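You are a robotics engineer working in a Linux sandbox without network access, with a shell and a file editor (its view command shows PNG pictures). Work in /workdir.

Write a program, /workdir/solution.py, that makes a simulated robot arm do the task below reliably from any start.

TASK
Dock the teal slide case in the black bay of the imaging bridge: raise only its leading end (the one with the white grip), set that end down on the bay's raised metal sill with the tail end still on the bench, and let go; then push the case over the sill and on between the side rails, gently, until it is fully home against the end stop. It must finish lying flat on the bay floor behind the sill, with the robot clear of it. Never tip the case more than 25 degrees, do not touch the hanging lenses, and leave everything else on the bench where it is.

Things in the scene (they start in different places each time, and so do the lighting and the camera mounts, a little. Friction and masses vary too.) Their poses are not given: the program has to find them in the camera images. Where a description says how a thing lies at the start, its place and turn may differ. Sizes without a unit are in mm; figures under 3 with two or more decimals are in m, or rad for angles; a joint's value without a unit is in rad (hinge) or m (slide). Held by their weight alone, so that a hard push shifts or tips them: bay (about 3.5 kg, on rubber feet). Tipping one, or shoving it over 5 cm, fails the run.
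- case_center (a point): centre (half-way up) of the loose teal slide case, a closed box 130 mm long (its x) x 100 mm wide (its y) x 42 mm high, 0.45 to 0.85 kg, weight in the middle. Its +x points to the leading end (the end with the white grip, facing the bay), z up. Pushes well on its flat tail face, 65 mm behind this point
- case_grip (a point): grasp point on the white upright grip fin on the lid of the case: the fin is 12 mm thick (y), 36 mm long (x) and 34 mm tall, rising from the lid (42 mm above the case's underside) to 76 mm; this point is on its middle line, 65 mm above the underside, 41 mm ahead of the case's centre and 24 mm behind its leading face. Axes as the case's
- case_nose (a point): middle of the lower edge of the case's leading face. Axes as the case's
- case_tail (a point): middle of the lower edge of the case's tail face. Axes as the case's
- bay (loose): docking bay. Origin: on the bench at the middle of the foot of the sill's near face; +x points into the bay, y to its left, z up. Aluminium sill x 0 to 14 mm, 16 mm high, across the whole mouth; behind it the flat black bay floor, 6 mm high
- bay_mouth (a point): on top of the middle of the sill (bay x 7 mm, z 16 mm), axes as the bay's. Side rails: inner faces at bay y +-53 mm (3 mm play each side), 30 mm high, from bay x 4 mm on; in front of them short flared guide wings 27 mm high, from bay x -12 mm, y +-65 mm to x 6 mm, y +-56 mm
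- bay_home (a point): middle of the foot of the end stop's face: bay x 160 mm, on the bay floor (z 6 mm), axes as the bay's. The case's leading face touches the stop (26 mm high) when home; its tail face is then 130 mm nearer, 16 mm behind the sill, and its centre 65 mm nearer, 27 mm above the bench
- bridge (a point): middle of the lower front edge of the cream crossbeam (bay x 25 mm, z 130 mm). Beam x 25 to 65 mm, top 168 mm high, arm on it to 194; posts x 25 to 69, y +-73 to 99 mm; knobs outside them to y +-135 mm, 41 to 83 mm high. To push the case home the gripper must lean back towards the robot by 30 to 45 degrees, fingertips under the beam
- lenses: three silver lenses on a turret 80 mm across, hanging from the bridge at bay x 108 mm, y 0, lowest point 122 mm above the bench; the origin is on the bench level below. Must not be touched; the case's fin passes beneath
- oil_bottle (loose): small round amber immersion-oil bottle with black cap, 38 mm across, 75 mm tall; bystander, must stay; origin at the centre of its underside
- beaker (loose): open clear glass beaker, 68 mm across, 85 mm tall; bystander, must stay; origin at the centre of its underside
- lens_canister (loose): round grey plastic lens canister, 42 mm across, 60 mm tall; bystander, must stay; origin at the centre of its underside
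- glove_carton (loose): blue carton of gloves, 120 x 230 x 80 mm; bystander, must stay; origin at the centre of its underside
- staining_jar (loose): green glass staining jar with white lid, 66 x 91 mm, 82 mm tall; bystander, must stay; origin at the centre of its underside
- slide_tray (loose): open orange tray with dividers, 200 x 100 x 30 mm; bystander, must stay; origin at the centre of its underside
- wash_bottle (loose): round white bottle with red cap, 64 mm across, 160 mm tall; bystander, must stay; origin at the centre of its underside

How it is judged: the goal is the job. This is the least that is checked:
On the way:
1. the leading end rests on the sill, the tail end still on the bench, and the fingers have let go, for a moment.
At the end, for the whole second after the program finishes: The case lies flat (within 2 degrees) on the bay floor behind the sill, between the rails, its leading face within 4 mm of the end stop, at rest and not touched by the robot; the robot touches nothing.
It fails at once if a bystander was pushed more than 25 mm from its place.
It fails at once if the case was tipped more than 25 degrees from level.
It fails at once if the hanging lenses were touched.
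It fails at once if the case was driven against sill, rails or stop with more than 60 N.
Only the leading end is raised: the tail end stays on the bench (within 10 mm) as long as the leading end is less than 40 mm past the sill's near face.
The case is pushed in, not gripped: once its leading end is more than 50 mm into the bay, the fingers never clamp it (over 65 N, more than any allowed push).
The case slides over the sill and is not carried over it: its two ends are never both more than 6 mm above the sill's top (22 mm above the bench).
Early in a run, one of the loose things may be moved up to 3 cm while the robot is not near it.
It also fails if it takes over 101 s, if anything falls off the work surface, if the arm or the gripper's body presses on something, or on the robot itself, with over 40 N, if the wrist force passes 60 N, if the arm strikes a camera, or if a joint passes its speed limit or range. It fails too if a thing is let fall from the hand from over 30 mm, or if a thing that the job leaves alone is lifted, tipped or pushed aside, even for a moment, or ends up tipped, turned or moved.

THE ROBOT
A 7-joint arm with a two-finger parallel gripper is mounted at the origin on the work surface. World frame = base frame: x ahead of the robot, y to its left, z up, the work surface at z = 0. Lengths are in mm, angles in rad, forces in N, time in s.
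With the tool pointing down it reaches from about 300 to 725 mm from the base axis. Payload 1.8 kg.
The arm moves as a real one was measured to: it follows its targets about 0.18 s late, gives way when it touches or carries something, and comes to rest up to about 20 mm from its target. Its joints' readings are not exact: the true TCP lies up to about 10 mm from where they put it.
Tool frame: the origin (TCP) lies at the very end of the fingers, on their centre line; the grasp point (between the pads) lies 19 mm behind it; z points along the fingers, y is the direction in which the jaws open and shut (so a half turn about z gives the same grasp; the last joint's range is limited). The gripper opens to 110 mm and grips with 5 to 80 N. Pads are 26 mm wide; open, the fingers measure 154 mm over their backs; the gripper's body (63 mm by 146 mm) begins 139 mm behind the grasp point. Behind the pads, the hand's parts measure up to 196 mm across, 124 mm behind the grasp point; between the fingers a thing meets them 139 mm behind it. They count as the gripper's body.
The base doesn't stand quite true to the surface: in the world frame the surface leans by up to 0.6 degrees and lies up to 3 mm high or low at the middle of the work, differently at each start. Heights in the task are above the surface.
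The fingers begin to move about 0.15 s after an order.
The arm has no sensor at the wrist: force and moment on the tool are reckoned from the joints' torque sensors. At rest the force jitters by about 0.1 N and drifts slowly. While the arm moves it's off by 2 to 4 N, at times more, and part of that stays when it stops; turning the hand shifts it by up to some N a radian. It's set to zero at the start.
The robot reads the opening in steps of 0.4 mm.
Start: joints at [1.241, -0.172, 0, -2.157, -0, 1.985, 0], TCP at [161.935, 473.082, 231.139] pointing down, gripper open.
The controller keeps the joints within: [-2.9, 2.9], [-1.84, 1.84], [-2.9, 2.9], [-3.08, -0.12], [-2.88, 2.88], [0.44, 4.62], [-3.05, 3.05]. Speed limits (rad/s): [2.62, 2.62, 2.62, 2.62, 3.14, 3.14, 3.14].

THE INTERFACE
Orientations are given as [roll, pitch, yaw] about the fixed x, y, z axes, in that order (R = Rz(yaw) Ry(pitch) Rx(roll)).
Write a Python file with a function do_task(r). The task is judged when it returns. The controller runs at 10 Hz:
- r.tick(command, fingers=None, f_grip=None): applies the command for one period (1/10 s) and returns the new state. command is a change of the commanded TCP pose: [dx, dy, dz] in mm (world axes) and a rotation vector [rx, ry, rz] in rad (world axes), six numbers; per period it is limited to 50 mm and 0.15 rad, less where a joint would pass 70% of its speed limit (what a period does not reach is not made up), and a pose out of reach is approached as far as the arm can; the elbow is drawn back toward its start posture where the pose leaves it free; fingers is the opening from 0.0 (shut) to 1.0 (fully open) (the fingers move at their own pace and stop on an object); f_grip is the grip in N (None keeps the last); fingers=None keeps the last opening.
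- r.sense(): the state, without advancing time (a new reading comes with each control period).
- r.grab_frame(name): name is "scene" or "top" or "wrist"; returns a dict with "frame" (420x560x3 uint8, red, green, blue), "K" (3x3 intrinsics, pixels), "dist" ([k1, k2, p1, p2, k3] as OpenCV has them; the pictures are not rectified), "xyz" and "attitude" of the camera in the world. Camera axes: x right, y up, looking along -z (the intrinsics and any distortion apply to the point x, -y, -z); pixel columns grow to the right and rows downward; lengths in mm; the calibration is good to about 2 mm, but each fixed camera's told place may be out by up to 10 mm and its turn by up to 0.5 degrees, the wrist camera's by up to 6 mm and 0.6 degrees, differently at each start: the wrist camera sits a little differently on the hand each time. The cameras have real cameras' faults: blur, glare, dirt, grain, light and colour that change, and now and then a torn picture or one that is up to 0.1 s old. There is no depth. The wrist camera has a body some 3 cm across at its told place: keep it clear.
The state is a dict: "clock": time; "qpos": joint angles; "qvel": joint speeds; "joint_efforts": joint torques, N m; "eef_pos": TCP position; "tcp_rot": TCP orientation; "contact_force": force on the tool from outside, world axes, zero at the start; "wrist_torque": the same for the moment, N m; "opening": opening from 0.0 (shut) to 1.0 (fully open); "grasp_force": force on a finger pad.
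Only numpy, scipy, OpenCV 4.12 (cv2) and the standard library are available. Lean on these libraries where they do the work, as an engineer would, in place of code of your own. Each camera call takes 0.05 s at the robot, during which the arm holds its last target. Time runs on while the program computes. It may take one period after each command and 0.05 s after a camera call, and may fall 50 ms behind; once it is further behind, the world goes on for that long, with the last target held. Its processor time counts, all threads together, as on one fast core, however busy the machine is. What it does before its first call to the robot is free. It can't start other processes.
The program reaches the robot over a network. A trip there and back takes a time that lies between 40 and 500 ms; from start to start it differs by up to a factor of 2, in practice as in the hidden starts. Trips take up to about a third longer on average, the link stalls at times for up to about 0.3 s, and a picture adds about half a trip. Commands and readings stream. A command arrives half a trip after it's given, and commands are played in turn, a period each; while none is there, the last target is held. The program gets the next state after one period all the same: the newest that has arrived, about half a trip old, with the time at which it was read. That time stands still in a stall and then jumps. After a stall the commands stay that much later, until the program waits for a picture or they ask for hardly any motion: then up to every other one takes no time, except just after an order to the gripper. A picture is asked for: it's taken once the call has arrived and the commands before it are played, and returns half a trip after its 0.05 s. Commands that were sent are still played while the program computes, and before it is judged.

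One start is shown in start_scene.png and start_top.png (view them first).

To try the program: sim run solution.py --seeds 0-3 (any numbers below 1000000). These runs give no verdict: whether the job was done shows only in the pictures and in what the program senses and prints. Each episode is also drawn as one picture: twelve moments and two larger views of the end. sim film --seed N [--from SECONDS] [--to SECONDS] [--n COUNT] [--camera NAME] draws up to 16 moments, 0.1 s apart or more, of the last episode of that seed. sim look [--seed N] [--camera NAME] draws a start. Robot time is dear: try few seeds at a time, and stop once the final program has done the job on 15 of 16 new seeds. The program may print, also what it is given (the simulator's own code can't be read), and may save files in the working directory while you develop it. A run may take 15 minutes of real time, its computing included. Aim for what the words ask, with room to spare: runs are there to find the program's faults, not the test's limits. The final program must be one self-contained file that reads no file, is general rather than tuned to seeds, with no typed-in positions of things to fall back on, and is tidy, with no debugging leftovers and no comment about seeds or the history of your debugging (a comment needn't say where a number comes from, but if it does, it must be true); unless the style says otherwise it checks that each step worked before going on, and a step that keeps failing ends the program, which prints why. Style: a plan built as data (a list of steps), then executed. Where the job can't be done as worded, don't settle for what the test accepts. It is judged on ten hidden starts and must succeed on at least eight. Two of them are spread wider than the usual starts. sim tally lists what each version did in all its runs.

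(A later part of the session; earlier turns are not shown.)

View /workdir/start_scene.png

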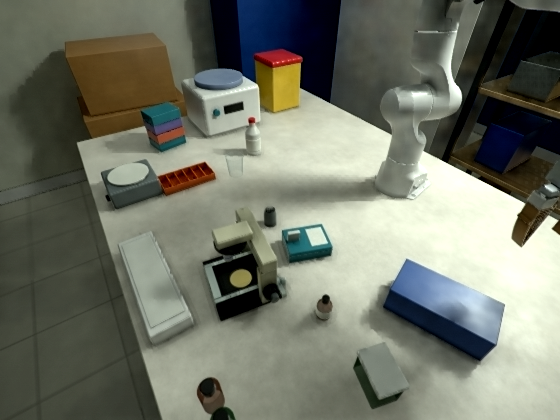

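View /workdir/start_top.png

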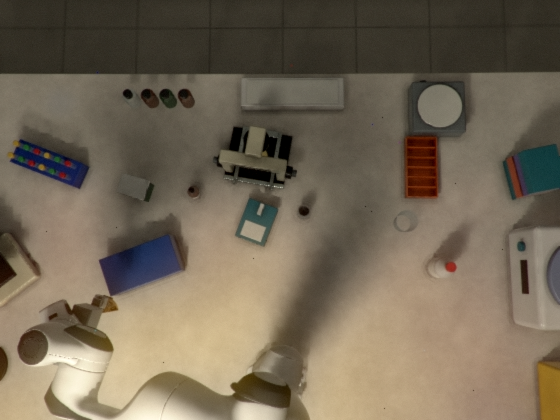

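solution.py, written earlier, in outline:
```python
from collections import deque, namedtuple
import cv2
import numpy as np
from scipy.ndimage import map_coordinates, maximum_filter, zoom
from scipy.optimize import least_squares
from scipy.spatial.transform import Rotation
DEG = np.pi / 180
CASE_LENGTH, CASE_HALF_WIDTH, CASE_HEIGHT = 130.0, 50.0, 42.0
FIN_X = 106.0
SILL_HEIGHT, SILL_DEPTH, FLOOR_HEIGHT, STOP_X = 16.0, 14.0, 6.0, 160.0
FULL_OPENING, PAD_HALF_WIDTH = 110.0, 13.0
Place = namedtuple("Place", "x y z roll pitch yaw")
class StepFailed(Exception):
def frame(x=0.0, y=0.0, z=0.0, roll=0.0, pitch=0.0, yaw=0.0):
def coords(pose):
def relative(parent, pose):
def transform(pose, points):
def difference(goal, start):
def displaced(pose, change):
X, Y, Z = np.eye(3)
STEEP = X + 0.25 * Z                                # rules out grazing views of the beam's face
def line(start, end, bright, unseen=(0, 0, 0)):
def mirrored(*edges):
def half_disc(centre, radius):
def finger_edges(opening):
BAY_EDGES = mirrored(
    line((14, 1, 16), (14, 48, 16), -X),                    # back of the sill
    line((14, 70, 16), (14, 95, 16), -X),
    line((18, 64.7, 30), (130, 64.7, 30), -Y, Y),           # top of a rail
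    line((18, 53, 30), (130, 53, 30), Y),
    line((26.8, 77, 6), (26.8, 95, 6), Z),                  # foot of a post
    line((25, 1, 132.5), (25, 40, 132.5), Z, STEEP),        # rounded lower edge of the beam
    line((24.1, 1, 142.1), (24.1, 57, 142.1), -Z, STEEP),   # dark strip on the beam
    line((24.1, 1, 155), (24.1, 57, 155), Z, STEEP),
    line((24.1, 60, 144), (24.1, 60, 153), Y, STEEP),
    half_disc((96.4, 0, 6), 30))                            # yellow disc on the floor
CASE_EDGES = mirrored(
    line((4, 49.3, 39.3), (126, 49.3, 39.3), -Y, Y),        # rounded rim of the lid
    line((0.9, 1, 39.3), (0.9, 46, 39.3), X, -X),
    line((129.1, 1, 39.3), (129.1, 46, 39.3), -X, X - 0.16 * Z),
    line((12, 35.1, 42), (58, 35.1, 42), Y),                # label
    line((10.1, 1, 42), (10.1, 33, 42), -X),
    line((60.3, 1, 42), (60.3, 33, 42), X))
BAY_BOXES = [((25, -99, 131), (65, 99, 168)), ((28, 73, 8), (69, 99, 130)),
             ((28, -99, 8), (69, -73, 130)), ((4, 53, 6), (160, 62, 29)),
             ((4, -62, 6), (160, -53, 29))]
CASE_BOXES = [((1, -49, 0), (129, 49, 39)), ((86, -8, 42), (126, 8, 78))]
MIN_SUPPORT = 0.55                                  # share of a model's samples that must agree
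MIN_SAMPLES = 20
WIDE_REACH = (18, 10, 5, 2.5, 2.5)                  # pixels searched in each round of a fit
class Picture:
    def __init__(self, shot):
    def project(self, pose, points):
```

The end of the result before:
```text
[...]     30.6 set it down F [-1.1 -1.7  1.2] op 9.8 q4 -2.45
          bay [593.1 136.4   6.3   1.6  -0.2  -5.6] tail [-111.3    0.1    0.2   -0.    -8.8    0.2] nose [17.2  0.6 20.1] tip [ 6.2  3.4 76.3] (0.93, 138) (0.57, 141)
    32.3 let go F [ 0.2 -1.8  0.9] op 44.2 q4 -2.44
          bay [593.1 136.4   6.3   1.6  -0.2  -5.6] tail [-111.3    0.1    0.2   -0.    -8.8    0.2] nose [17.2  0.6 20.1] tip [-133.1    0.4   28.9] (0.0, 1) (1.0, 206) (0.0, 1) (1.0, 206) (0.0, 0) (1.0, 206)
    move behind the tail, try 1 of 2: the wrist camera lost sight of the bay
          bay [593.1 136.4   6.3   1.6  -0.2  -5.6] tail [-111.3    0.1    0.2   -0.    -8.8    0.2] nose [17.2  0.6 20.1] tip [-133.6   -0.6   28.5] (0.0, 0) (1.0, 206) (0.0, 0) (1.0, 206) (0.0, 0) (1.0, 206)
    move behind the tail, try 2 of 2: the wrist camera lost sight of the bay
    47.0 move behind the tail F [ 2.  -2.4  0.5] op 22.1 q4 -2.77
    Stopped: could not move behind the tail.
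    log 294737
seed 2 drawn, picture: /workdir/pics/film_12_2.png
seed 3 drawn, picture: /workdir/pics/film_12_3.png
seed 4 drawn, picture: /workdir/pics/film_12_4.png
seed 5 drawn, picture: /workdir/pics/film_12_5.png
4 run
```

```bash
cd /workdir; cat > dev/z.py <<'E'
import sys;sys.path.insert(0,'.')
from solution import *
import pickle
rows=[]
for n in sys.argv[2:]:
    L=pickle.load(open('dev/r_%s.pkl'%n,'rb'));row=[]
    for st in sys.argv[1].split(','):
        sh=[p for p in L['p'] if p['step'].startswith(st)][-1];p=Picture(sh)
        for im in (sh['frame'][...,::-1],cv2.cvtColor(np.clip(p.channels['teal']*300+100,0,255).astype(np.uint8),8)):
            im=cv2.resize(im,None,fx=2,fy=2,interpolation=2)
            for ch,e,pose,cam,a in sh['fits']:
                p.camera=cam
                if len(e):
                  for q in p.project(pose,e[:,0]):cv2.circle(im,tuple(np.rint(q*2+.5).astype(int).tolist()),1,(0,0,255),-1)
            row.append(im[340:,320:800])
    rows.append(np.hstack(row))
cv2.imwrite('dev/a.png',np.vstack(rows))
E
python3 dev/z.py stra,let 292413 294578 294737
```

View /workdir/dev/a.png

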